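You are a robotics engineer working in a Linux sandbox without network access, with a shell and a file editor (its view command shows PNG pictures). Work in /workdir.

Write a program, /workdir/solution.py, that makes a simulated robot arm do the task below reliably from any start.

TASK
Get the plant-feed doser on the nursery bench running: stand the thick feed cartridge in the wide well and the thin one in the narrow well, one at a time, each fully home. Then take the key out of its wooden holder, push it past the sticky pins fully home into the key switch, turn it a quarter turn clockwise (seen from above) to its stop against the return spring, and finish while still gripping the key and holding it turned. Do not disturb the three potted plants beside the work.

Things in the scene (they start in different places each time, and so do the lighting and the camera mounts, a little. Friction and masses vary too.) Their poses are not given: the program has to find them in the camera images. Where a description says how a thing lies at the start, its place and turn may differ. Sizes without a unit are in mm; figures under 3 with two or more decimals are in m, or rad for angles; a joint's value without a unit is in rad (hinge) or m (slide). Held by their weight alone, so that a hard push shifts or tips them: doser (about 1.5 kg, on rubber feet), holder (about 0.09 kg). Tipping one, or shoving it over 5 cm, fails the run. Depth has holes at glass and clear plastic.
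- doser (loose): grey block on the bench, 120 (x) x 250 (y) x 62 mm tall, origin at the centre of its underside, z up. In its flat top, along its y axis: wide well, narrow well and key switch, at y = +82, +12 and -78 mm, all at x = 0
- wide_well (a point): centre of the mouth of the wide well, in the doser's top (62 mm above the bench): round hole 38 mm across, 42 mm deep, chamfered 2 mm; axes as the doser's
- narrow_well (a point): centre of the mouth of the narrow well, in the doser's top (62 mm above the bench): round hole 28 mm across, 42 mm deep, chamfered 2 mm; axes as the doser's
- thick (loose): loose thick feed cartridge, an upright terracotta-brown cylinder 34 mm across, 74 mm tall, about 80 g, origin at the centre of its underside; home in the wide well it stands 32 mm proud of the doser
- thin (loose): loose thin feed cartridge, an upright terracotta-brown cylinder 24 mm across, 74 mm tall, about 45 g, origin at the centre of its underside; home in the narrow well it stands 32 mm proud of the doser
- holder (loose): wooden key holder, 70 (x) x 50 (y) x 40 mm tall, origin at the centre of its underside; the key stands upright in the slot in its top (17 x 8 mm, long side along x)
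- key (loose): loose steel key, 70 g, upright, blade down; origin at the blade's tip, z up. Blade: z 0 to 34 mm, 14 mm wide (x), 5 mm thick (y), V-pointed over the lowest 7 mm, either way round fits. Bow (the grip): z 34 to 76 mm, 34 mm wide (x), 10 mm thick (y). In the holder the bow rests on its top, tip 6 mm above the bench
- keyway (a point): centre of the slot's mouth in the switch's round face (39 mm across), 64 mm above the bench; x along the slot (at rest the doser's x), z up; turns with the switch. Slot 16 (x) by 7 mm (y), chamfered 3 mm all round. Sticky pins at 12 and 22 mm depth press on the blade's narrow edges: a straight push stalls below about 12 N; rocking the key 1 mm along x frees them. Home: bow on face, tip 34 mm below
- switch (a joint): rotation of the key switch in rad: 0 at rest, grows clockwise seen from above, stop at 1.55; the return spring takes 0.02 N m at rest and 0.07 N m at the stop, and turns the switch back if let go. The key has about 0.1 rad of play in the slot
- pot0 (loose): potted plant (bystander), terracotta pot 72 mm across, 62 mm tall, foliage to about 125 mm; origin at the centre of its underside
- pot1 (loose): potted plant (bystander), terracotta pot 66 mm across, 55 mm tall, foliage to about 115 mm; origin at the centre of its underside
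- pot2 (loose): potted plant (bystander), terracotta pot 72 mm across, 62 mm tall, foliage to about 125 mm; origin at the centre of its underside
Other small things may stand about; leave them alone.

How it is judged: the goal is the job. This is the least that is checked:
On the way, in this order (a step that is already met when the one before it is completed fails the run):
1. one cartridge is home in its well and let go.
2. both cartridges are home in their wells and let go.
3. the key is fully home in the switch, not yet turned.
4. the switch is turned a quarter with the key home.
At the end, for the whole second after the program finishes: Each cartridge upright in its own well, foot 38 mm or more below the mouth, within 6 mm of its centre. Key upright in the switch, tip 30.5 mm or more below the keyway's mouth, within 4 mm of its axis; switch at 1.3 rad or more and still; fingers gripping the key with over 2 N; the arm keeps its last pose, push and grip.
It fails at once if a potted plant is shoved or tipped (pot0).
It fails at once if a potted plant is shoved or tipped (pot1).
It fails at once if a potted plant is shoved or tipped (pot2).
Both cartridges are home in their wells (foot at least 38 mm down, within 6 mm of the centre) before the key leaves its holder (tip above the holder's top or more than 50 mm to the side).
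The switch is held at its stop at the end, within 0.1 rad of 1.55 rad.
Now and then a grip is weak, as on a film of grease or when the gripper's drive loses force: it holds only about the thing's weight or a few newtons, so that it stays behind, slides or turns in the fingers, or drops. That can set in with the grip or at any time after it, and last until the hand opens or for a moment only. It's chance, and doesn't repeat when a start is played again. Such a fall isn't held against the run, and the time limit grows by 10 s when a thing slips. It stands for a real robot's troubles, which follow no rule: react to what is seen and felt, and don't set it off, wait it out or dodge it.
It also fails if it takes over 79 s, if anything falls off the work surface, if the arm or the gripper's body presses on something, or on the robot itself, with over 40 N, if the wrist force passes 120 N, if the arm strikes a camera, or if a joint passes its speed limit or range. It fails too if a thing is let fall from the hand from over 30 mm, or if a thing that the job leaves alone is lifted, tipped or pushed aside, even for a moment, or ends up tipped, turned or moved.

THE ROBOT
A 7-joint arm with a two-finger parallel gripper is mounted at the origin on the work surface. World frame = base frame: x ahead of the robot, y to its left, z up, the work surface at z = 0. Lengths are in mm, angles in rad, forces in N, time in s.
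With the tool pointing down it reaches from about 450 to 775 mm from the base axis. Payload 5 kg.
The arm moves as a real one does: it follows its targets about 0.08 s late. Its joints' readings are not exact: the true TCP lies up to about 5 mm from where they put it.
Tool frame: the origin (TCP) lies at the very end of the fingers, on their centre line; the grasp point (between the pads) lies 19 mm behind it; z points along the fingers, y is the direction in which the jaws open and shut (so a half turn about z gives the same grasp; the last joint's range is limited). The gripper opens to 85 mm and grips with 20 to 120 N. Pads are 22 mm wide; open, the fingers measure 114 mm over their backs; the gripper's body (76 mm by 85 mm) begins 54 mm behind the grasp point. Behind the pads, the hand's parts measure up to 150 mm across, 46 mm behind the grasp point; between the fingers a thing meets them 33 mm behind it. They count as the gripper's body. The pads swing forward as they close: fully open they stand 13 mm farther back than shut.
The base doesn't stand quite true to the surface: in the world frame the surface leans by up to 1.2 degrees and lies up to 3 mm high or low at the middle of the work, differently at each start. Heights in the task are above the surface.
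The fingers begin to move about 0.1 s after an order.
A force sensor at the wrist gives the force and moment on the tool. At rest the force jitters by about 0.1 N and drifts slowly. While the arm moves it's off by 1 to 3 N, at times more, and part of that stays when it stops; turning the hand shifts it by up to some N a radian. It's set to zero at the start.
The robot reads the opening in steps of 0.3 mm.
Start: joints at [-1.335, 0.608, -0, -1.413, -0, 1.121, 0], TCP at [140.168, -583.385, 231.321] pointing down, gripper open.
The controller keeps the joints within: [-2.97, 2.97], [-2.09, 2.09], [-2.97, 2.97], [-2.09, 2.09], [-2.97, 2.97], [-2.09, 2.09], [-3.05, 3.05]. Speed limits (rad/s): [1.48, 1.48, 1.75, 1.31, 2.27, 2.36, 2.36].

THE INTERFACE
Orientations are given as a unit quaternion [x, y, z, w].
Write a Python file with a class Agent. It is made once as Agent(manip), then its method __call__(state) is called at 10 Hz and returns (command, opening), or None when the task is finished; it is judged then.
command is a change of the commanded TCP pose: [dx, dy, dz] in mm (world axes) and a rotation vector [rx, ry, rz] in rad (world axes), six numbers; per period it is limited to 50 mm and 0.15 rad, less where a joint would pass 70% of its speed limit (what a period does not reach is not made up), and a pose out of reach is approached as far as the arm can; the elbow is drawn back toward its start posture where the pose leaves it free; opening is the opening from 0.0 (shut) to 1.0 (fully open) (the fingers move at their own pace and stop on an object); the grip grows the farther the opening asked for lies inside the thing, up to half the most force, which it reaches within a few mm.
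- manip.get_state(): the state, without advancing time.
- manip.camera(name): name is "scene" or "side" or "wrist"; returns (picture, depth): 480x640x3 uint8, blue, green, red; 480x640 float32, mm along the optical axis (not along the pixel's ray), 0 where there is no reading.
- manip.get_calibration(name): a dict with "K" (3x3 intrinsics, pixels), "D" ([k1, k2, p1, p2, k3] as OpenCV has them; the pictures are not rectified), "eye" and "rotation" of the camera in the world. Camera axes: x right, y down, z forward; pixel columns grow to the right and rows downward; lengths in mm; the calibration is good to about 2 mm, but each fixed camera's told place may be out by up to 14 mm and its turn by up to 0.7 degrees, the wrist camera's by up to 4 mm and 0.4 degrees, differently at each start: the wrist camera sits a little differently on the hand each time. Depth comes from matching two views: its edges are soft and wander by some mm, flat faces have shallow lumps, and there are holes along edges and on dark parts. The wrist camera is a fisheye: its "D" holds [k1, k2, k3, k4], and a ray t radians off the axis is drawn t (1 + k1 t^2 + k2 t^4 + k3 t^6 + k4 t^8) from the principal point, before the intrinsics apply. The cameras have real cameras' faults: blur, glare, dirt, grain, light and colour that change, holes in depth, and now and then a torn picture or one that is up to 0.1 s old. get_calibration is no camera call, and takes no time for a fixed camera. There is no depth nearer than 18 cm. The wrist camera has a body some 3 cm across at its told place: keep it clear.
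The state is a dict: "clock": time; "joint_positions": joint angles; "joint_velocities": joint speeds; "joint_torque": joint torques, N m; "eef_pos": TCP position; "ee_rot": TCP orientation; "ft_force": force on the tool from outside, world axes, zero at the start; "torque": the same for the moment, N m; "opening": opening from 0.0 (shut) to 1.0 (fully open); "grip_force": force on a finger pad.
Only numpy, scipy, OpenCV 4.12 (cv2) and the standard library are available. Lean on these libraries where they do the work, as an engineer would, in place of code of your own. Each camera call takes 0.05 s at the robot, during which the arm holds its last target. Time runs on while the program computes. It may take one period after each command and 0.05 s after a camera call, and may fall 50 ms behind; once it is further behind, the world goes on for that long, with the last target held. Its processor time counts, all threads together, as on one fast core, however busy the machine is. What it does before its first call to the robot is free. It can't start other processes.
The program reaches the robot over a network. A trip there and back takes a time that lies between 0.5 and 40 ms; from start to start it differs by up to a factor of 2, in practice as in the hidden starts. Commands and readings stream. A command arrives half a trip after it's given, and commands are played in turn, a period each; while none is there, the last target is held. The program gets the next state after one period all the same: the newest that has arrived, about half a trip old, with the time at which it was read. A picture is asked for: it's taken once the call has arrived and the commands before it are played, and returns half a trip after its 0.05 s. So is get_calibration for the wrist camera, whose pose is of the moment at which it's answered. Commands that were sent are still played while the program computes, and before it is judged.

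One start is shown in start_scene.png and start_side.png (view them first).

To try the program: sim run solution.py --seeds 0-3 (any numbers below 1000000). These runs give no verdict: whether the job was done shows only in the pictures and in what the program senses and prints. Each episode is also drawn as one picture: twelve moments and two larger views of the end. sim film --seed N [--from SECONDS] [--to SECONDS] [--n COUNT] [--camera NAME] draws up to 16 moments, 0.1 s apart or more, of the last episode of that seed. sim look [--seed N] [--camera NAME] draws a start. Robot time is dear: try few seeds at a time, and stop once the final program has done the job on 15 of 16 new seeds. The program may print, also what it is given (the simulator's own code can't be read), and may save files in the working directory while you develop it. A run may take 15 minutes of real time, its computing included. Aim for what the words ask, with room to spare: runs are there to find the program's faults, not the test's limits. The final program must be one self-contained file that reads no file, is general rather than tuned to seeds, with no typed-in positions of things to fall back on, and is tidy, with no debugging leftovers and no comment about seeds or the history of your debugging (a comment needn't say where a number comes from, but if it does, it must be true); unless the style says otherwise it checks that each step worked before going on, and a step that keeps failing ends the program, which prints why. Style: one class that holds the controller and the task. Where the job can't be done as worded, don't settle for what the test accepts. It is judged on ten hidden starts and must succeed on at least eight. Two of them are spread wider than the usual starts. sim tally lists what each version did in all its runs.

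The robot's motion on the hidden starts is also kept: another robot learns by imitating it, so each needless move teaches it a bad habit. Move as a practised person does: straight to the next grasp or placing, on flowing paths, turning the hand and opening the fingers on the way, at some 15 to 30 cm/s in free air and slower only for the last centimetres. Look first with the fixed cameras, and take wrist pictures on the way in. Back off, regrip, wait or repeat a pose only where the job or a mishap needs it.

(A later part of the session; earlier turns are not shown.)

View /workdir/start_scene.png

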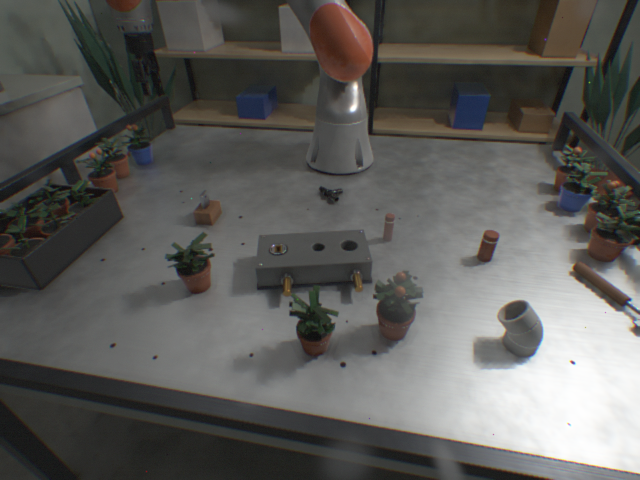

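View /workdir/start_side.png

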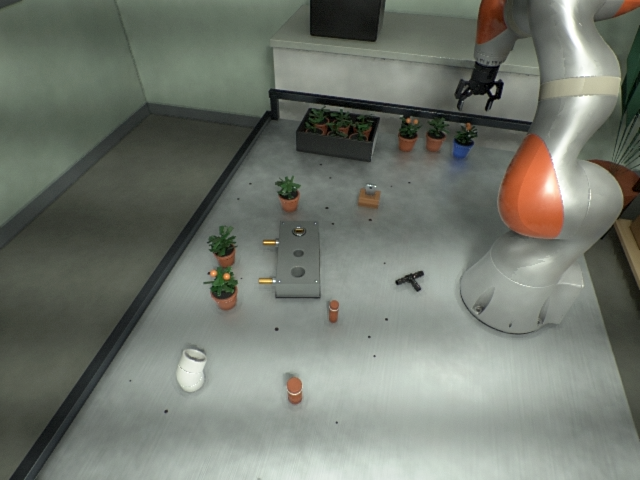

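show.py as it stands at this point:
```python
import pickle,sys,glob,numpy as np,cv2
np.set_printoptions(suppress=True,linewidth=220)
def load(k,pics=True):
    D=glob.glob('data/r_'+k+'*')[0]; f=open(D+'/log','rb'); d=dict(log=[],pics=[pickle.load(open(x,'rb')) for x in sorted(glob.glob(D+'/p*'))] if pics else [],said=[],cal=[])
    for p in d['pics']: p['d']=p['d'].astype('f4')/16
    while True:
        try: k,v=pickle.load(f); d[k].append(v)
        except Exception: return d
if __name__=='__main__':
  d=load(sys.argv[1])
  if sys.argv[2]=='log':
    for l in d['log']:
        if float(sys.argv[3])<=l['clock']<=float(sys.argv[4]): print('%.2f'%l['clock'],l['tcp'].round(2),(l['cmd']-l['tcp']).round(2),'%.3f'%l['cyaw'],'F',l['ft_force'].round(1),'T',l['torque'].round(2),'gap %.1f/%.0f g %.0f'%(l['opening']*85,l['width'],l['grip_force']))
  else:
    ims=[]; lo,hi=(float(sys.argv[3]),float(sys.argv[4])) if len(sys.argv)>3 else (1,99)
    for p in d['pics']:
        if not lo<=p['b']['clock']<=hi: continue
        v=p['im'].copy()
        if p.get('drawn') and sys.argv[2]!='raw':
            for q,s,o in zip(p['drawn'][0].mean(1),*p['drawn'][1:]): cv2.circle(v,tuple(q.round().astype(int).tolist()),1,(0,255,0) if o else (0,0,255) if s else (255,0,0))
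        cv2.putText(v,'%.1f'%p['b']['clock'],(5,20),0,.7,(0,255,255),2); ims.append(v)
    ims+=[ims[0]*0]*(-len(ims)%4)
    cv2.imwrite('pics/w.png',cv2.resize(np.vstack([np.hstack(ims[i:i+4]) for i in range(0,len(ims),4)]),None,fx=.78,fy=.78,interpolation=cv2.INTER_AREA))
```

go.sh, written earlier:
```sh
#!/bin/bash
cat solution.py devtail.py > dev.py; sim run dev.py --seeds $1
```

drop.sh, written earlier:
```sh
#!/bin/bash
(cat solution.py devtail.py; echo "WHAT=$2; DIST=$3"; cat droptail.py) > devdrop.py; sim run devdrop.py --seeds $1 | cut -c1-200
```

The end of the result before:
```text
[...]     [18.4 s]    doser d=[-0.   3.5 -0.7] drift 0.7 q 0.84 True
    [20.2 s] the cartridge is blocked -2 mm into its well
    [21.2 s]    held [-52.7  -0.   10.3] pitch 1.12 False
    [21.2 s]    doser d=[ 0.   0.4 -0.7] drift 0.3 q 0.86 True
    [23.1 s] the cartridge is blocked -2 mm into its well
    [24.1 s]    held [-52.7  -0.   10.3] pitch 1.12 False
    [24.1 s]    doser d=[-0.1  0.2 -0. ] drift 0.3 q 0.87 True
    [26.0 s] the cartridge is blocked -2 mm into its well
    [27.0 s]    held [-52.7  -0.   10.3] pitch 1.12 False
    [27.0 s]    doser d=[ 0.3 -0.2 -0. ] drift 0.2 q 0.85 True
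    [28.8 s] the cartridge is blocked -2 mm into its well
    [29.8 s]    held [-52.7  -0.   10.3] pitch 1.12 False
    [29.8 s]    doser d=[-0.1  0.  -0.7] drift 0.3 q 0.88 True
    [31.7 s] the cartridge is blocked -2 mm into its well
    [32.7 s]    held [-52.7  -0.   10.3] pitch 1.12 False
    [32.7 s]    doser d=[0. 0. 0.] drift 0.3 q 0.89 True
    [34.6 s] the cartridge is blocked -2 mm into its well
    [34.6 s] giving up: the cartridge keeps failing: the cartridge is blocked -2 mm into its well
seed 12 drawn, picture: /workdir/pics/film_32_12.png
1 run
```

```bash
cd /workdir; python3 show.py 1213.94 log 11.5 20.3 | cut -c1-140 | awk 'NR%2==0 || NR>70'; python3 show.py 1213.94 pics 8 25; sim film --seed 12 --from 7 --to 21 --n 12 --camera side
```

View /workdir/pics/w.png

View /workdir/pics/film_32_12.png

```text
11.62 [662.12 138.93  69.8 ] [0.03 0.01 0.01] -1.032 F [-0.1 -0.   0.3] T [-0.41 -0.26 -0.01] gap 46.1/46 g 0
11.82 [662.16 138.93  69.66] [-0.01  0.01 -1.45] -1.032 F [-0.2 -0.1  0.5] T [-0.4  -0.26  0.01] gap 46.1/46 g 0
12.03 [662.14 138.93  68.19] [ 0.    0.01 -1.19] -1.032 F [-0.1 -0.2  0.3] T [-0.4  -0.26  0.  ] gap 46.1/46 g 0
12.22 [662.14 138.92  66.99] [ 0.    0.01 -1.18] -1.032 F [-0.3 -0.1 -0. ] T [-0.41 -0.24  0.  ] gap 46.1/46 g 0
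12.43 [662.14 138.93  65.79] [ 0.01  0.   -1.18] -1.032 F [-0.2 -0.1  0.1] T [-0.4  -0.27  0.  ] gap 46.1/46 g 0
12.62 [662.14 138.94  64.59] [ 0.   -0.   -1.18] -1.032 F [-0.2  0.1  0.3] T [-0.41 -0.25 -0.  ] gap 46.1/46 g 0
12.82 [662.14 138.93  63.39] [ 0.01  0.01 -1.18] -1.032 F [-0.3  0.2  0.3] T [-0.4  -0.26 -0.  ] gap 46.1/46 g 0
13.03 [662.14 138.93  62.19] [ 0.01 -0.   -1.19] -1.032 F [-0.2  0.2  0.2] T [-0.42 -0.27  0.01] gap 46.1/46 g 0
13.22 [662.14 138.92  60.99] [ 0.01  0.01 -1.18] -1.032 F [-0.2  0.1  0.3] T [-0.4  -0.26 -0.  ] gap 46.1/46 g 0
13.43 [662.14 138.93  59.79] [ 0.01  0.   -1.18] -1.032 F [-0.3  0.   0.2] T [-0.41 -0.26 -0.  ] gap 46.1/46 g 0
13.62 [662.05 138.93  59.15] [0.1  0.   2.46] -1.032 F [-0.3  0.  -0.6] T [-0.42 -0.27 -0.  ] gap 46.1/0 g 0
13.82 [662.17 138.92  61.63] [-0.02  0.01 -0.02] -1.032 F [-0.5 -0.2  0.4] T [-0.42 -0.23  0.02] gap 36.5/0 g 0
14.03 [662.23 138.97  61.89] [-0.09 -0.04  6.71] -1.032 F [-0.7 -0.6  6.2] T [-0.05  0.1   0.05] gap 32.1/0 g 58
14.22 [661.94 138.91  69.81] [ 0.22  0.16 33.72] -1.036 F [ 0.9 -0.3 -2.5] T [-0.51 -0.3   0.01] gap 32.1/0 g 58
14.43 [662.27 139.16 104.29] [ 0.41  4.24 39.31] -1.180 F [ 1.  -1.2 -2.5] T [-0.54 -0.35 -0.01] gap 32.1/0 g 58
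14.62 [663.   143.45 143.  ] [ 0.44  6.23 18.95] -1.388 F [ 0.1 -0.1  0.6] T [-0.43 -0.19  0.  ] gap 32.1/0 g 58
14.82 [663.43 149.71 161.62] [0.78 6.45 9.34] -1.603 F [-0.1 -0.3  0.7] T [-0.34 -0.06 -0.01] gap 32.1/0 g 59
15.03 [664.05 156.22 170.69] [0.69 4.38 3.29] -1.751 F [-0.5 -0.  -1. ] T [-0.15  0.02  0.  ] gap 32.1/0 g 59
15.22 [664.66 160.8  173.9 ] [0.33 1.86 0.73] -1.819 F [-0.1  1.1 -0.7] T [-0.06 -0.   -0.  ] gap 32.1/0 g 59
15.43 [664.94 162.77 174.58] [0.12 0.55 0.13] -1.841 F [ 0.   0.9 -1. ] T [-0.01  0.    0.  ] gap 32.1/0 g 59
15.62 [665.04 163.08 174.68] [ 0.03  0.24 -0.07] -1.841 F [-0.6 -0.9 -0.3] T [-0.07 -0.01 -0.  ] gap 32.1/0 g 59
15.82 [665.07 162.84 174.45] [-0.01  0.48 -0.44] -1.841 F [-0.8 -1.1 -0.1] T [ 0.06 -0.03  0.02] gap 32.1/0 g 59
16.02 [665.22 163.11 173.71] [-0.15  0.21 -0.7 ] -1.841 F [ 0.3  0.6 -0.2] T [ 0.36 -0.11  0.01] gap 32.1/0 g 59
16.23 [665.32 163.19 172.78] [-0.25  0.13 -1.06] -1.841 F [-0.1  0.8  0.3] T [ 0.57 -0.17  0.02] gap 32.1/0 g 59
16.43 [665.4  163.17 171.61] [-0.33  0.15 -1.36] -1.841 F [ 0.1  0.4 -0.8] T [ 0.73 -0.21  0.01] gap 32.1/0 g 59
16.62 [665.52 163.1  170.25] [-0.46  0.22 -1.46] -1.841 F [-0.1  1.3 -0.6] T [ 0.87 -0.24  0.03] gap 32.1/0 g 59
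16.82 [665.91 163.   169.22] [-0.85  0.31 -1.53] -1.841 F [-0.2  0.5 -0.4] T [ 0.94 -0.27  0.04] gap 32.1/0 g 59
17.02 [663.63 161.58 168.  ] [ 1.44  1.74 -0.88] -1.841 F [-0.2 -0.  -0.9] T [ 0.96 -0.27  0.02] gap 32.1/0 g 59
17.23 [661.   160.06 167.55] [ 4.07  3.26 -1.03] -1.841 F [-0.2  0.4 -0.5] T [ 0.97 -0.26  0.01] gap 32.1/0 g 59
17.43 [658.56 158.56 166.91] [ 6.5   4.76 -1.17] -1.841 F [-0.5  0.3 -0.3] T [ 0.98 -0.28  0.04] gap 32.1/0 g 59
17.62 [655.78 156.81 166.02] [ 9.28  6.51 -1.33] -1.841 F [-0.2  0.3 -0.4] T [ 0.99 -0.27  0.03] gap 32.1/0 g 59
17.82 [652.63 154.79 164.87] [12.44  8.53 -1.73] -1.841 F [-0.2 -0.4 -0.6] T [ 1.02 -0.28  0.03] gap 32.1/0 g 59
18.02 [649.06 152.44 163.23] [16.01 10.88 -3.39] -1.841 F [ 0.   0.4 -0.2] T [ 1.03 -0.28  0.03] gap 32.1/0 g 59
18.23 [644.88 149.67 158.93] [ 20.19  13.65 -16.84] -1.841 F [-0.1  0.5  1.2] T [ 1.01 -0.26  0.01] gap 32.1/0 g 59
18.43 [643.18 148.45 142.04] [ 21.31  16.59 -16.27] -1.832 F [-0.8  0.2 -0.4] T [ 1.08 -0.28  0.02] gap 32.1/0 g 59
18.60 [642.79 148.39 132.12] [ 21.37  17.61 -11.66] -1.827 F [-0.1 -0.7  1.3] T [ 1.   -0.27  0.04] gap 32.1/0 g 59
18.70 [642.35 149.84 126.09] [21.48 17.13 -9.3 ] -1.822 F [-0.1  0.1 -0.2] T [ 1.11 -0.27  0.02] gap 32.1/0 g 59
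18.80 [641.93 150.9  120.8 ] [21.84 16.22 -6.41] -1.821 F [-0.1  0.4 -0.7] T [ 1.12 -0.27  0.03] gap 32.1/0 g 59
18.90 [641.65 151.81 117.14] [22.12 15.32 -3.12] -1.821 F [-0.7  0.3 -0.6] T [ 1.11 -0.28  0.02] gap 32.1/0 g 59
19.00 [641.56 151.96 114.89] [22.21 15.17 -2.37] -1.821 F [-0.3  0.3 -0.6] T [ 1.14 -0.28  0.03] gap 32.1/0 g 59
19.10 [641.57 152.03 114.07] [22.2  15.1  -3.05] -1.821 F [-0.3  0.2  0.1] T [ 1.07 -0.25  0.03] gap 32.1/0 g 59
19.20 [641.58 152.04 112.73] [22.19 15.09 -3.21] -1.821 F [-0.3  0.4 -0.2] T [ 1.09 -0.27  0.03] gap 32.1/0 g 59
19.30 [641.52 152.06 111.7 ] [22.2  15.51 -1.78] -1.821 F [-0.8  2.9 16.6] T [-1.63  0.38 -0.15] gap 32.1/0 g 59
19.40 [641.48 152.25 111.41] [22.14 15.91 -1.09] -1.821 F [-1.2  4.1 27. ] T [-3.43  0.84 -0.29] gap 32.1/0 g 60
19.50 [641.49 152.62 111.49] [22.12 15.65 -0.77] -1.821 F [-0.7  1.9 20.9] T [-2.63  0.51 -0.11] gap 32.1/0 g 59
19.60 [641.49 153.01 111.57] [22.13 15.26 -0.45] -1.821 F [ 0.4  0.  15.3] T [-1.89  0.15  0.18] gap 32.1/0 g 58
19.70 [641.49 153.15 111.68] [22.26 14.98 -0.45] -1.821 F [ 0.7 -0.8 10.3] T [-1.1  -0.06  0.25] gap 32.1/0 g 58
19.80 [641.51 153.08 111.8 ] [22.32 14.89 -0.67] -1.821 F [ 0.4 -1.   6.6] T [-0.43 -0.14  0.19] gap 32.1/0 g 58
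19.90 [641.59 152.93 111.83] [22.25 15.01 -0.82] -1.821 F [-0.2 -0.8  6.4] T [-0.32 -0.05  0.07] gap 32.1/0 g 58
20.00 [641.61 152.84 111.79] [22.23 15.1  -0.81] -1.821 F [-0.8 -0.1  8. ] T [-0.52  0.09 -0.05] gap 32.1/0 g 59
20.10 [641.61 152.82 111.76] [22.23 15.12 -0.74] -1.821 F [-0.8  0.2  9.2] T [-0.71  0.14 -0.08] gap 32.1/0 g 59
20.20 [641.61 152.81 111.76] [22.23 15.13 -0.74] -1.821 F [-0.9  0.1  9.2] T [-0.7   0.15 -0.09] gap 32.1/0 g 59
20.30 [641.61 152.83 111.78] [22.23 15.11 -0.75] -1.821 F [-1.   0.1  8.9] T [-0.64  0.15 -0.1 ] gap 32.1/0 g 59
picture: /workdir/pics/part_0_12.png
```

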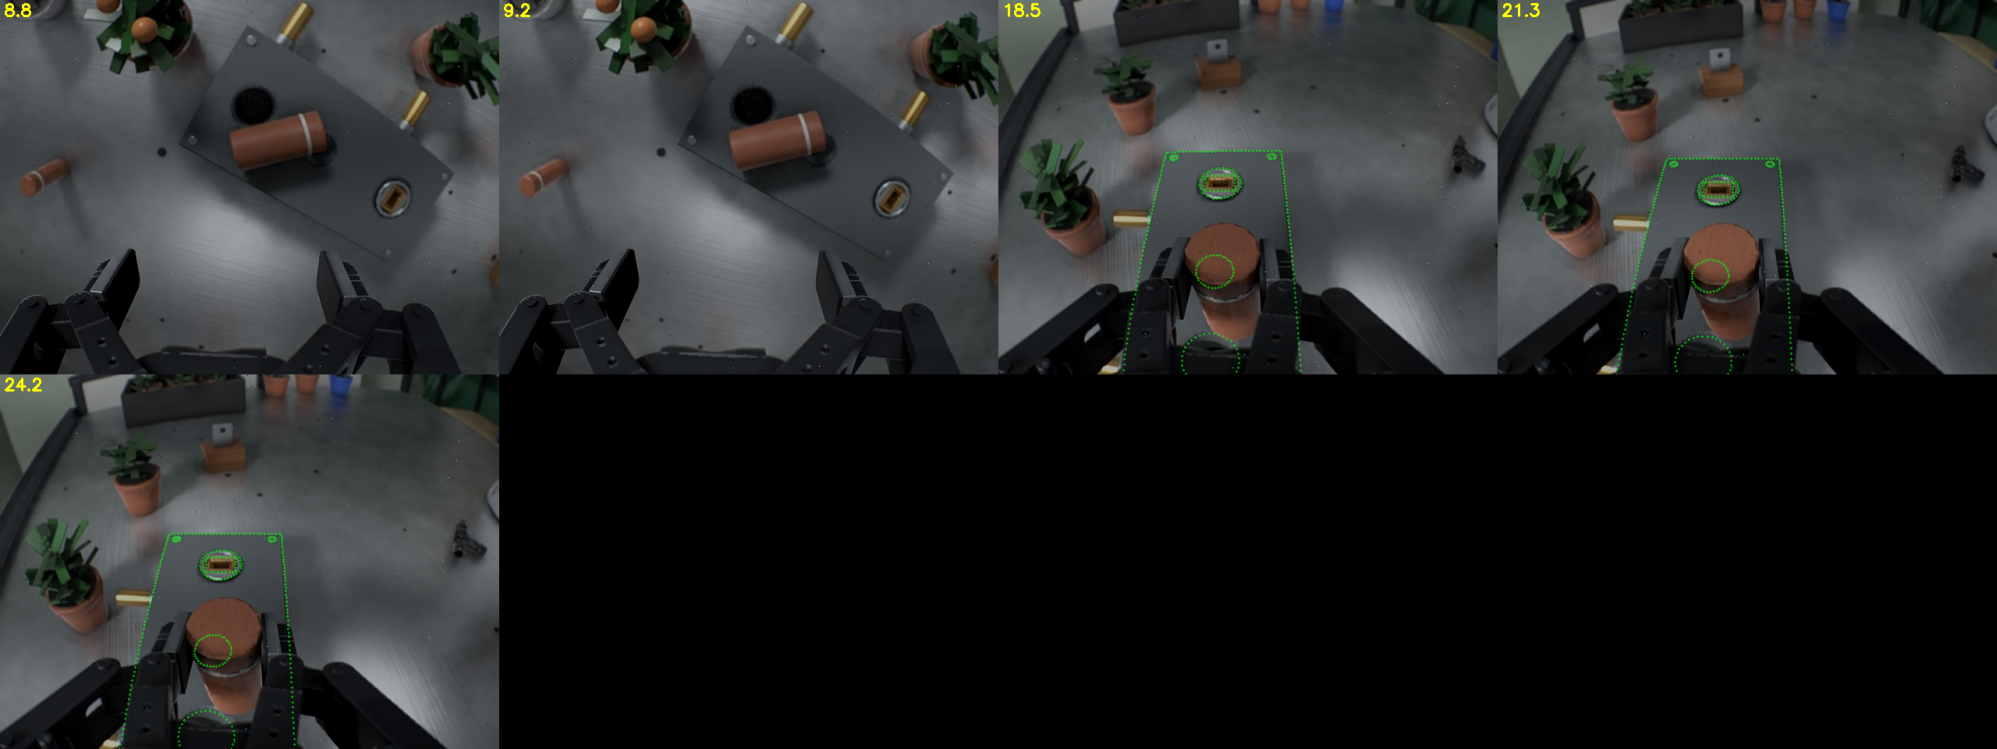

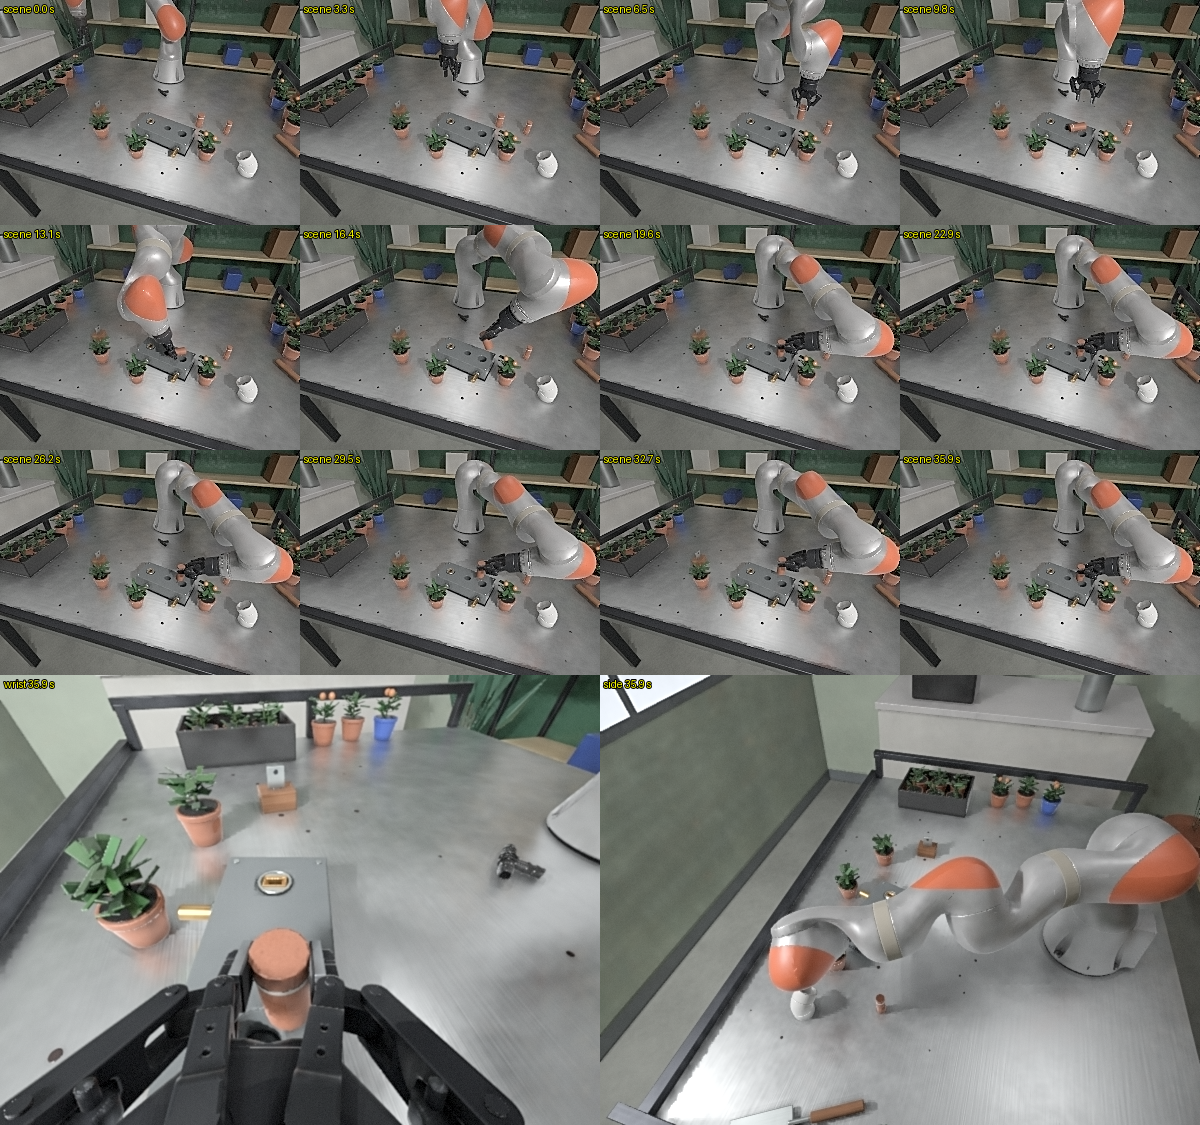

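```bash
cd /workdir && cat -n solution.py | sed -n 1,480p
```

```bash
cd /workdir && cat -n solution.py | sed -n 480,1000p
```

```bash
cd /workdir && cat go.sh drop.sh devtail.py ed.py show.py; sim tally | tail -40
```

```text
     1	"""Load the plant-feed doser with both cartridges, then push its key home and hold it turned.
     2	
     3	The fixed cameras give the rough layout, a wrist picture on each way in gives the exact place, and
     4	the wrist force guides whatever touches. Lengths are in mm, angles in rad, forces in N.
     5	
     6	All work is done in the bench frame: the world frame, turned so that the bench is level. A pose of
     7	the hand is [x, y, z, yaw, pitch]: yaw is the heading of its camera side, pitch swings the fingers
     8	from straight down toward that side. The task is a generator that yields one command a period; a
     9	step that goes wrong raises RuntimeError and is tried again from what is then seen.
    10	"""
    11	from types import SimpleNamespace as Record
    12	
    13	import cv2
    14	import numpy as np
    15	from scipy.spatial.transform import Rotation
    16	
    17	PERIOD = 0.1
    18	UP = np.array([0.0, 0.0, 1.0])
    19	
    20	# The robot.
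    21	SPEED_LIMITS = np.array([1.48, 1.48, 1.75, 1.31, 2.27, 2.36, 2.36])
    22	JOINT_AXES = np.array([[0, 0, 1], [0, 1, 0], [0, 0, 1], [0, -1, 0], [0, 0, 1], [0, 1, 0], [0, 0, 1.0]])
    23	LINKS = (360, 0, 420, 0, 400, 0, 299)  # from each joint to the next, the last to the TCP
    24	ARM_SPAN = (425.0, 795.0)  # usable distances from shoulder to wrist
    25	MAX_OPENING = 85.0
    26	SHUTTER_LAG = 0.05  # from the taking of a picture to the state that arrives with it
    27	PAD_OUTLINE = (9.7, 42.3, -16.2)  # corner of an open pad as the camera sees it, in the tool frame
    28	
    29	# The motion.
    30	CRUISE, DESCENT, ACCELERATION = 280.0, 90.0, 700.0
    31	PATH_WEIGHTS = np.array([1, 1, 1, 220, 220.0])  # mm of path per unit of each part of a pose
    32	NEAREST = 480.0  # paths bend around the base at this distance
    33	
    34	# The things.
    35	DOSER, HOLDER = (120.0, 250.0, 62.0), (70.0, 50.0, 40.0)
    36	WELLS = {34: np.array([0, 82.0, 0]), 24: np.array([0, 12.0, 0])}  # by the cartridge's diameter
    37	KEYWAY = np.array([0.0, -78.0, 2.0])  # like the wells, from the centre of the doser's top
    38	WELL_DEPTH, CARTRIDGE_HEIGHT = 42.0, 74.0
    39	BLADE, BOW, KEY_HEIGHT, KEY_IN_HOLDER = 34.0, (34.0, 10.0), 76.0, 6.0
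    40	FIRST_PINS = 14.0  # depth of the key's point when the first pins bear on its flanks
    41	STOP = 1.55
    42	
    43	# The handling.
    44	CARTRIDGE_GRIP, KEY_GRIP = 49.0, 43.0  # height of the fingertips above the thing's lower end
    45	FIRM_GRIP, SEATING_FORCE, STOP_TORQUE = 35.0, 20.0, 0.14
    46	MAX_MISHAPS = 6  # with any one thing
    47	
    48	# The channels of a prepared picture, and the maps of the bench seen from above.
    49	GREY, RED, YELLOW = np.eye(3)
    50	CELL, MAP_ORIGIN, MAP_SHAPE = 4.0, np.array([0.0, -640.0]), (250, 320)
    51	
    52	
    53	class Agent:
    54	    def __init__(self, manip):
    55	        self.manip = manip
    56	        self.state = None
    57	        self.level = Rotation.identity()  # from the world frame to the bench frame
    58	        self.lenses = {}
    59	        self.width = MAX_OPENING  # the opening asked for
    60	        self.held = None
    61	        self.unchecked = None  # a cartridge that has been let go but not yet looked at
    62	        self.task = self._run()
    63	
    64	    def __call__(self, state):
    65	        self._sense(state)
    66	        try:
    67	            return next(self.task, None)
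    68	        except RuntimeError as reason:
    69	            self._say(f"giving up: {reason}")
    70	            return None
    71	
    72	    def _say(self, text):
    73	        print(f"[{self.state['clock']:4.1f} s] {text}")
    74	
    75	    # ------------------------------------------------------------------ the task
    76	
    77	    def _run(self):
    78	        self._calibrate_wrist()
    79	        self._survey()
    80	        while not self.key.home:
    81	            thing = next(thing for thing in (*self.cartridges, self.key) if not thing.home)
    82	            try:
    83	                yield from self._work_key() if thing is self.key else self._load(thing)
    84	            except RuntimeError as mishap:
    85	                self._say(mishap)
    86	                thing.mishaps += 1
    87	                if thing.mishaps > MAX_MISHAPS:
    88	                    raise RuntimeError(f"the {thing.name} keeps failing: {mishap}") from mishap
    89	                yield from self._settle()
    90	        self._say("done: both cartridges are home and the key is held at the stop")
    91	
    92	    def _load(self, cartridge):
    93	        if cartridge.lost:
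    94	            yield from self._retrieve(cartridge)
    95	        if not cartridge.home:
    96	            if not self.held:
    97	                yield from self._pick_cartridge(cartridge)
    98	            yield from self._bring_over(WELLS[cartridge.width])
    99	            yield from self._lower_cartridge(cartridge)
   100	
   101	    def _work_key(self):
   102	        key = self.key
   103	        if key.lost:
   104	            yield from self._retrieve(key)
   105	        if key.depth:
   106	            yield from self._regrip_key()
   107	        else:
   108	            if not self.held:
   109	                yield from self._pick_key()
   110	            yield from self._bring_over(KEYWAY)
   111	        tare = self.force
   112	        yield from self._push_key(tare)
   113	        yield from self._turn_key(tare)
   114	        key.home = True
   115	
   116	    def _pick_cartridge(self, cartridge):
   117	        self._forget(cartridge.pos, 32)
   118	        facing = self._facing_doser()
   119	        pose = lambda turn: np.r_[cartridge.pos + CARTRIDGE_GRIP * UP, facing + turn, 0]
   120	        turn = max(np.linspace(-1.5, 1.5, 21), key=lambda turn: self._room(pose(turn), 54) - 4 * abs(turn))
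   121	        cartridge.lost = True
   122	        yield from self._travel(lambda: pose(turn), drop=85, guard=30, width=lambda: cartridge.width + 20,
   123	                                see=lambda view: self._see_cartridge(view, cartridge))
   124	        yield from self._grip(cartridge, cartridge.width, CARTRIDGE_GRIP * UP)
   125	
   126	    def _pick_key(self):
   127	        yaw = self._nearest(self.holder.yaw, self._facing_doser(), np.pi)
   128	        grip = (KEY_IN_HOLDER + KEY_GRIP - HOLDER[2]) * UP
   129	        goal = lambda: np.r_[self.holder.pos + grip, self._nearest(self.holder.yaw, yaw, np.pi), 0]
   130	        yield from self._travel(goal, drop=85, guard=38, width=lambda: 30, see=self._see_holder)
   131	        self.key.pos, self.key.lost = self.holder.pos, True
   132	        yield from self._grip(self.key, BOW[1], KEY_GRIP * UP)
   133	
   134	    def _bring_over(self, hole):
   135	        """Carry what is held until it is upright with its lower end just above a hole in the doser."""
   136	        held = self.held
   137	        # A hand that holds its thing askew leans toward the nearer free end of the doser.
   138	        quarter = np.pi / 2 * (-1 if hole[1] > 50 else 1) if held.askew else 0
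   139	        yaw = self._nearest(self.doser.yaw + quarter, 0, 2 * np.pi) if held.askew else self._facing_doser()
   140	
   141	        def goal():
   142	            turn = [self._nearest(self.doser.yaw + quarter, yaw, np.pi), held.pitch]
   143	            return np.r_[self._on_doser(hole) + 4 * UP - self._hand(turn).apply(held.tip), turn]
   144	
   145	        def see(view):
   146	            self._see_held(view)
   147	            return self._see_doser(view)
   148	
   149	        if held.askew and self.pose[4] < 0.5:
   150	            yield from self._travel(lambda: goal() * [1, 1, 1, 1, 0] + [0, 0, 60, 0, 0])
   151	        yield from self._travel(goal, lift=40 if held.thing is self.key else 15, drop=42, guard=1,
   152	                                see=see, end_speed=15)
   153	
   154	    def _lower_cartridge(self, cartridge):
   155	        """Feel the cartridge into its well and down to the bottom, and let go."""
   156	        mouth = self._on_doser(WELLS[cartridge.width])
   157	        lowest = mouth[2] + (16 if self.held.askew else 3)  # for the fingertips
   158	        tare, blocked = self.force, 0
   159	        while True:
   160	            self._check_held()
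   161	            push = (self.force - tare)[2]
   162	            depth = mouth[2] - self._tip()[2]
   163	            left = min(WELL_DEPTH - depth - (self.tcp[2] - self.pose[2]), self.pose[2] - lowest - 2)
   164	            if left < -2 or (push > 3 and depth > WELL_DEPTH - (4 if self.held.gauged else 15)):
   165	                break
   166	            blocked += push > 5
   167	            if blocked > 9:
   168	                raise RuntimeError(f"the {cartridge.name} is blocked {depth:.0f} mm into its well")
   169	            if push > 3:
   170	                yield self._press(tare, np.clip(0.6 * (9 - push), -4, 4), yielding=0.3)
   171	            else:
   172	                yield self._press(tare, np.clip(5 * (left - 1), 6, 80 if depth > 3 and self.held.gauged else 15))
   173	        yield from self._release(cartridge.width + 14)
   174	        self._note_seated(cartridge)
   175	        self.unchecked = cartridge
   176	
   177	    def _note_seated(self, cartridge):
   178	        cartridge.pos = self._on_doser(WELLS[cartridge.width]) - WELL_DEPTH * UP
   179	        cartridge.home, cartridge.lost = True, False
   180	        top = np.r_[cartridge.pos[:2], DOSER[2] - WELL_DEPTH + CARTRIDGE_HEIGHT]
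   181	        self.obstacles = np.vstack([self.obstacles, self._circle(cartridge.width / 2, top)])
   182	
   183	    def _push_key(self, tare):
   184	        """Push the key past the pins until its bow bears on the switch."""
   185	        key, held = self.key, self.held
   186	        face = self._on_doser(KEYWAY)[2]
   187	        along = self._turned([0.8, 0, 0], self.doser.yaw)
   188	        stalled = 0
   189	        while True:
   190	            self._check_held()
   191	            push = (self.force - tare)[2]
   192	            depth = face - self._tip()[2]
   193	            if key.depth or depth > FIRST_PINS:
   194	                key.depth = depth
   195	                if held.askew and (push > 6 or depth > FIRST_PINS + 6):
   196	                    raise RuntimeError("the key stands in the switch and needs a proper grip")
   197	                if self.state["grip_force"] < FIRM_GRIP:
   198	                    raise RuntimeError("the grip on the key is too weak to push it")
   199	                if self.tcp[2] - face < 4.5:
   200	                    key.depth = FIRST_PINS
   201	                    raise RuntimeError("the key has slid up in the fingers")
   202	                if push > SEATING_FORCE and (depth > BLADE - 3 or (stalled > 4 and not held.gauged)):
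   203	                    break
   204	            bearing = push > (SEATING_FORCE if key.depth else 10)
   205	            stalled += bearing
   206	            if stalled > 9:
   207	                raise RuntimeError(f"the key is stuck {depth:.0f} mm into the switch")
   208	            if bearing or push > 14:
   209	                speed = np.clip(0.4 * ((SEATING_FORCE + 5 if key.depth else 12) - push), -5, 5)
   210	            else:
   211	                near = depth + self.tcp[2] - self.pose[2] > BLADE - 2.5
   212	                speed = 6 if near else 16 if held.gauged else 8
   213	            rock = along * (1, 1, -1, -1)[stalled % 4] * (bearing and key.depth > 0)
   214	            yield self._press(tare, speed, 0.25 if push > 3 and not key.depth else 0.07, sideways=rock)
   215	        key.depth = BLADE
   216	        self._say(f"the key is home, bearing {push:.0f} N on the switch")
   217	
   218	    def _turn_key(self, tare):
   219	        """Turn clockwise, bearing down lightly, until the stop is felt."""
   220	        rest, turned, step = self.torque[2], 0.0, 0.0
   221	        firm = lambda: self.state["grip_force"] > FIRM_GRIP
   222	        while self.torque[2] - rest < STOP_TORQUE or turned < STOP - 0.1:
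   223	            if self.gap > BOW[1] + 3 or (turned > STOP and not firm()):
   224	                raise RuntimeError("the grip on the key is too weak to hold it turned")
   225	            if turned > STOP + 0.4 or self.torque[2] - rest > 4 * STOP_TORQUE:
   226	                raise RuntimeError("the switch does not turn to its stop")
   227	            step = min(step + 0.04, np.clip(0.35 * (STOP + 0.17 - turned), 0.025, 0.115))
   228	            turned += step
   229	            push = (self.force - tare)[2]
   230	            yield self._press(tare, np.clip(0.12 * (6 - push), -3, 0.5 * firm()), turn=-step)
   231	        for _ in range(3):
   232	            yield self._command(self.pose)
   233	        if not firm() or self.torque[2] - rest < 0.7 * STOP_TORQUE:
   234	            raise RuntimeError("the key is not held firmly at the stop")
   235	        self._say(f"the stop is felt after {turned:.2f} rad, with {self.torque[2] - rest:.2f} N m")
   236	
   237	    def _regrip_key(self):
   238	        """Let the switch come back to rest, and take a fresh hold of the key that stands in it."""
   239	        height = KEY_GRIP + 1 - np.clip(self.key.depth, FIRST_PINS, BLADE)
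   240	        grip = np.r_[self._on_doser(KEYWAY + height * UP), self._facing_doser(), 0]
   241	        if self.held and not self.held.askew:
   242	            grip[:2] = self.pose[:2]
   243	            if abs(self.pose[3] - grip[3]) > 0.1:
   244	                yield from self._travel(lambda at=self.pose[:3]: np.r_[at, grip[3:]], lift=0)
   245	            yield from self._release(BOW[1] + 6)
   246	            yield from self._travel(lambda: grip, lift=0)
   247	        else:
   248	            yield from self._release(max(self.gap + 14, 40))
   249	            yield from self._travel(lambda: grip, lift=45, drop=45, width=lambda: 40)
   250	        yield from self._grip(self.key, BOW[1], KEY_GRIP * UP)
   251	        self.held.gauged = False
   252	
   253	    def _retrieve(self, thing):
   254	        """Find a thing that has got away. If it lies on its side, pick it up."""
   255	        last = thing.pos[:2]
   256	        for ahead in (-40, 110, -190):
   257	            yaw = np.arctan2(last[1], last[0])
   258	            distance = np.clip(np.linalg.norm(last) + ahead, 430, 740)
   259	            post = np.r_[self._turned([distance, 0, self.bench_z + 200], yaw), yaw, 0]
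   260	            yield from self._travel(lambda: post, width=lambda: MAX_OPENING)
   261	            found = yield from self._watch(thing)
   262	            if found:
   263	                break
   264	        else:
   265	            raise RuntimeError(f"the {thing.name} is nowhere to be seen")
   266	        thing.pos = found.foot
   267	        if found.axis[2] < 0.7:
   268	            self._say(f"the {thing.name} lies on its side")
   269	            yield from self._pick_lying(thing, found)
   270	        elif thing is self.key:
   271	            thing.lost = False
   272	            if np.linalg.norm((found.foot - self._on_doser(KEYWAY))[:2]) < 20:
   273	                thing.depth = FIRST_PINS
   274	        elif np.linalg.norm(found.foot - self._on_doser(WELLS[thing.width] - WELL_DEPTH * UP)) < 6:
   275	            self._note_seated(thing)
   276	        else:
   277	            thing.lost, thing.levels = False, []
   278	
   279	    def _watch(self, thing):
   280	        """Look at a fallen thing until it is seen to be at rest."""
   281	        before, misses = None, 0
   282	        while misses < 3 and self.state["clock"] < 120:
   283	            yield from self._settle()
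   284	            found = self._see_fallen(self._look("wrist"), thing)
   285	            if found and before and np.linalg.norm(found.foot - before.foot) < 2.5:
   286	                return found
   287	            before, misses = found, misses + (1 if not found else 0.2)
   288	        return None
   289	
   290	    def _pick_lying(self, thing, found):
   291	        """Grip a lying thing near its top, with the hand leaning so that it can stand it up."""
   292	        width = BOW[0] if thing is self.key else thing.width
   293	        spot = found.foot + 56 * found.axis
   294	        yaw = self._nearest(np.arctan2(found.axis[1], found.axis[0]), np.arctan2(spot[1], spot[0]), 2 * np.pi)
   295	        self._forget(found.foot + 37 * found.axis, 30)
   296	        for pitch in (-0.45, -0.3, -0.15):
   297	            back = -self._hand([yaw, pitch]).apply(UP)
   298	            tips = spot - back * (spot[2] - found.support - 3 + 11 * np.sin(pitch)) / back[2]
   299	            pose = np.r_[tips, yaw, pitch]
   300	            span = np.linalg.norm(tips + LINKS[-1] * back - LINKS[0] * UP)
   301	            if ARM_SPAN[0] < span < ARM_SPAN[1] and self._room(pose, width + 12) > 0:
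   302	                break
   303	        else:
   304	            raise RuntimeError(f"the {thing.name} lies where the hand cannot get at it")
   305	        yield from self._travel(lambda: pose + [0, 0, 3, 0, 0], lift=0, drop=50, width=lambda: width + 12)
   306	        yield from self._settle()
   307	        yield from self._travel(lambda: pose + [0, 0, 2, 0, 0], lift=0)
   308	        tare = self.force
   309	        while (self.force - tare)[2] < 2.5 and self.pose[2] > pose[2] - 8:
   310	            yield self._press(tare, 6, yielding=0)
   311	        yield self._command(self.pose + [0, 0, 3, 0, 0])
   312	        tip = self._hand(pose[3:]).inv().apply(found.foot - self.pose[:3]) * [1, 0, 1]
   313	        yield from self._grip(thing, width, tip)
   314	        self.held.askew, self.held.gauged = True, False
   315	        self.held.pitch = pitch + np.pi / 2 - np.arcsin(found.axis[2])
   316	
   317	    # ------------------------------------------------------------------ the fingers
   318	
   319	    def _grip(self, thing, width, tip):
   320	        """Close on a thing whose lower end lies at tip in the tool frame."""
   321	        self.width = 0.0
   322	        for count in range(12):
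   323	            before = self.gap
   324	            yield self._command(self.pose)
   325	            if count > 1 and self.gap < width + 3 and abs(self.gap - before) < 0.7:
   326	                break
   327	        if abs(self.gap - width) > 4:
   328	            yield from self._release(width + 20)
   329	            raise RuntimeError(f"the fingers did not close on the {thing.name}")
   330	        thing.lost = False
   331	        # pitch holds the thing upright; gauged says that it is known not to have slid.
   332	        self.held = Record(thing=thing, width=width, tip=tip, pitch=0.0, askew=False, gauged=True,
   333	                           taken_at=self.pose[:2])
   334	
   335	    def _release(self, width):
   336	        self.width, self.held = width, None
   337	        enough = min(self.gap + 3, width - 1)
   338	        for _ in range(10):
   339	            yield self._command(self.pose)
   340	            if self.gap > enough:
   341	                return
   342	
   343	    def _check_held(self):
   344	        held = self.held
   345	        if held and self.gap < held.width - 4:
   346	            if held.askew or np.linalg.norm(self.tcp[:2] - held.taken_at) > 15:
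   347	                held.thing.pos, held.thing.lost = self._tip(), True
   348	            self.width, self.held = held.width + 20, None
   349	            raise RuntimeError(f"the {held.thing.name} has slipped out of the fingers")
   350	        if held and self.state["grip_force"] < FIRM_GRIP:
   351	            held.gauged = False
   352	
   353	    def _tip(self):
   354	        return self.tcp + self._hand(self.pose[3:]).apply(self.held.tip)
   355	
   356	    # ------------------------------------------------------------------ the arm
   357	
   358	    def _sense(self, state):
   359	        self.earlier, self.state = self.state or state, state
   360	        self.tcp, self.force, self.torque = self.level.apply(
   361	            [state["eef_pos"], state["ft_force"], state["torque"]])
   362	        self.gap = state["opening"] * MAX_OPENING
   363	
   364	    @staticmethod
   365	    def _hand(turn):
   366	        return Rotation.from_euler("ZXY", [turn[0], np.pi, turn[1]])
   367	
   368	    def _twist(self, pose):
   369	        turn = (self._hand(pose[3:]) * self.ordered.rot.inv()).as_rotvec()
   370	        return self.level.inv().apply([pose[:3] - self.ordered.pos, turn]).ravel()
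   371	
   372	    def _command(self, pose):
   373	        """The command that takes the arm's target to a pose."""
   374	        twist = self._twist(pose)
   375	        self.pose, self.ordered = pose, Record(pos=pose[:3], rot=self._hand(pose[3:]))
   376	        return twist, min(self.width / MAX_OPENING, 1.0)
   377	
   378	    def _measured(self):
   379	        return Record(pos=self.tcp, rot=self.level * Rotation.from_quat(self.state["ee_rot"]))
   380	
   381	    def _settle(self):
   382	        """Come to rest, and make up for any motion that the arm was unable to follow."""
   383	        for _ in range(3):
   384	            yield self._command(self.pose)
   385	        now = self._measured()
   386	        if np.linalg.norm(now.pos - self.ordered.pos) > 4 or (now.rot * self.ordered.rot.inv()).magnitude() > 0.03:
   387	            self.ordered = now
   388	
   389	    def _press(self, tare, speed, yielding=0.07, sideways=0.0, turn=0.0):
   390	        """One period of moving down while giving way to sideways forces, by yielding mm per N."""
   391	        force = (self.force - tare) * [1, 1, 0]
   392	        size = np.linalg.norm(force)
   393	        give = force / max(size, 1e-9) * np.clip(yielding * (size - 1), 0, 0.6)
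   394	        return self._command(self.pose + np.r_[give + sideways - speed * PERIOD * UP, turn, 0])
   395	
   396	    def _joint_effort(self, twist):
   397	        """The largest share of a joint's speed limit that a twist takes within one period."""
   398	        frame, point, axes, origins = np.eye(3), np.zeros(3), [], []
   399	        for angle, axis, link in zip(self.state["joint_positions"], JOINT_AXES, LINKS):
   400	            axes.append(frame @ axis)
   401	            origins.append(point)
   402	            frame = frame @ cv2.Rodrigues(angle * axis)[0]
   403	            point = point + link * frame[:, 2]
   404	        jacobian = np.hstack([np.cross(axes, point - np.array(origins)), axes]).T
   405	        return np.max(np.abs(np.linalg.pinv(jacobian) @ twist) / (SPEED_LIMITS * PERIOD))
   406	
   407	    def _plan(self, goal, lift, drop):
   408	        """Poses along a path that rises straight, arches over what is in the way and drops straight."""
   409	        start, end = self.pose + [0, 0, lift, 0, 0], goal + [0, 0, drop, 0, 0]
   410	        span = np.linalg.norm((end - start)[:2])
   411	        if span < 30:
   412	            start[2] = max(self.pose[2], min(start[2], end[2]))
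   413	        u = np.linspace(0, 1, 80)
   414	        across = u * u * (3 - 2 * u)
   415	        path = start + across[:, None] * (end - start)
   416	
   417	        radius, bend = np.linalg.norm(path[:, :2], axis=1), np.sin(np.pi * across)
   418	        lack = np.maximum(min(NEAREST, radius[0], radius[-1]) - radius, 0)
   419	        path[:, :2] *= (1 + bend * np.max(lack / np.maximum(bend, 0.3)) / radius)[:, None]
   420	
   421	        skyline = cv2.dilate(self._map(self.obstacles, self.obstacles[:, 2], np.maximum),
   422	                             cv2.getStructuringElement(cv2.MORPH_ELLIPSE, (23, 23)))
   423	        hang = np.linalg.norm(self.held.tip) if self.held else 0.0
   424	        clear = self.bench_z + skyline[self._cells(path)] + hang + 20
   425	        away = np.minimum(across, 1 - across) * span > 45
   426	        base, arch = (1 - u) ** 3 * start[2] + u ** 3 * end[2], 3 * u * (1 - u)
   427	        least = max(start[2], end[2] + min(0.25 * span, 50) * bool(drop))
   428	        path[:, 2] = base + arch * np.max((clear - base)[away] / arch[away], initial=least)
   429	        return np.vstack([self.pose, path, goal])
   430	
   431	    def _travel(self, goal, lift=32, drop=0, guard=0, see=None, width=None, end_speed=0.0):
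   432	        """Move to the pose goal(), which may change on the way.
   433	
   434	        see() is given a wrist picture early in the straight drop, and more for as long as it is
   435	        unsure. The correction is blended in before the last stretch, of length guard.
   436	        """
   437	        end = goal()
   438	        lift *= self.pose[2] < self.bench_z + 130
   439	        path = self._plan(end, lift, drop)
   440	        marks = np.r_[0, np.cumsum(np.linalg.norm(np.diff(path, axis=0) * PATH_WEIGHTS, axis=1) + 1e-9)]
   441	        pose_at = lambda mark: np.array([np.interp(mark, marks, column) for column in path.T])
   442	        length, brink = marks[-1], marks[-1] - drop
   443	        sure, looks = see is None, 0
   444	        done, speed, shift = 0.0, 0.0, np.zeros(5)
   445	        while True:
   446	            self._check_held()
   447	            if self.unchecked and done > 85:
   448	                self._check_seated(self._look("wrist"))
   449	            elif not sure and done > brink + 17:
   450	                if looks > 6:
   451	                    raise RuntimeError("the wrist camera does not find what the hand is going for")
   452	                sure, looks = see(self._look("wrist")), looks + 1
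   453	            if width and (done > lift or lift == 0):
   454	                self.width = width()
   455	            error = goal() - end - shift
   456	            size = np.linalg.norm(error * PATH_WEIGHTS)
   457	            if sure and done >= length and size < 0.01:
   458	                return
   459	            shift += error * min(1.0, np.clip(0.45 * size, 1.5, 8 + min(size / 6, 14)) / max(size, 1e-9))
   460	            advance = PERIOD * min(CRUISE, speed + ACCELERATION * PERIOD, (end_speed or 30) + 3.2 * (length - done))
   461	            if drop:
   462	                advance = min(advance, PERIOD * (DESCENT + 2.2 * max(brink - done, 0)))
   463	            if not sure:
   464	                advance = min(advance, max(brink + 28 - done, 0))
   465	            if size > 2:
   466	                advance = min(advance, max(length - guard - done, 0) / (1 + size / 4))
   467	            effort = self._joint_effort(self._twist(pose_at(done + advance) + shift))
   468	            advance *= min(1.0, 0.58 / max(effort, 1e-9))
   469	            done, speed = done + advance, advance / PERIOD
   470	            yield self._command(pose_at(done) + shift)
   471	
   472	    def _room(self, pose, width):
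   473	        """The clearance, up to 25 mm, between the hand at a pose and the obstacles."""
   474	        points = self.obstacles + self.bench_z * UP - pose[:3]
   475	        points = self._hand(pose[3:]).inv().apply(points[np.linalg.norm(points[:, :2], axis=1) < 160])
   476	        room = 25.0
   477	        for half_x, half_y, behind in ((11, width / 2 + 9, 0), (14, width / 2 + 16, 12), (20, 75, 58), (38, 43, 73)):
   478	            gaps = np.c_[np.abs(points[:, :2]) - [half_x, half_y], points[:, 2] + behind]
   479	            distances = np.linalg.norm(np.maximum(gaps, 0), axis=1) + np.minimum(gaps.max(axis=1), 0)
   480	            room = np.min(distances, initial=room)
```

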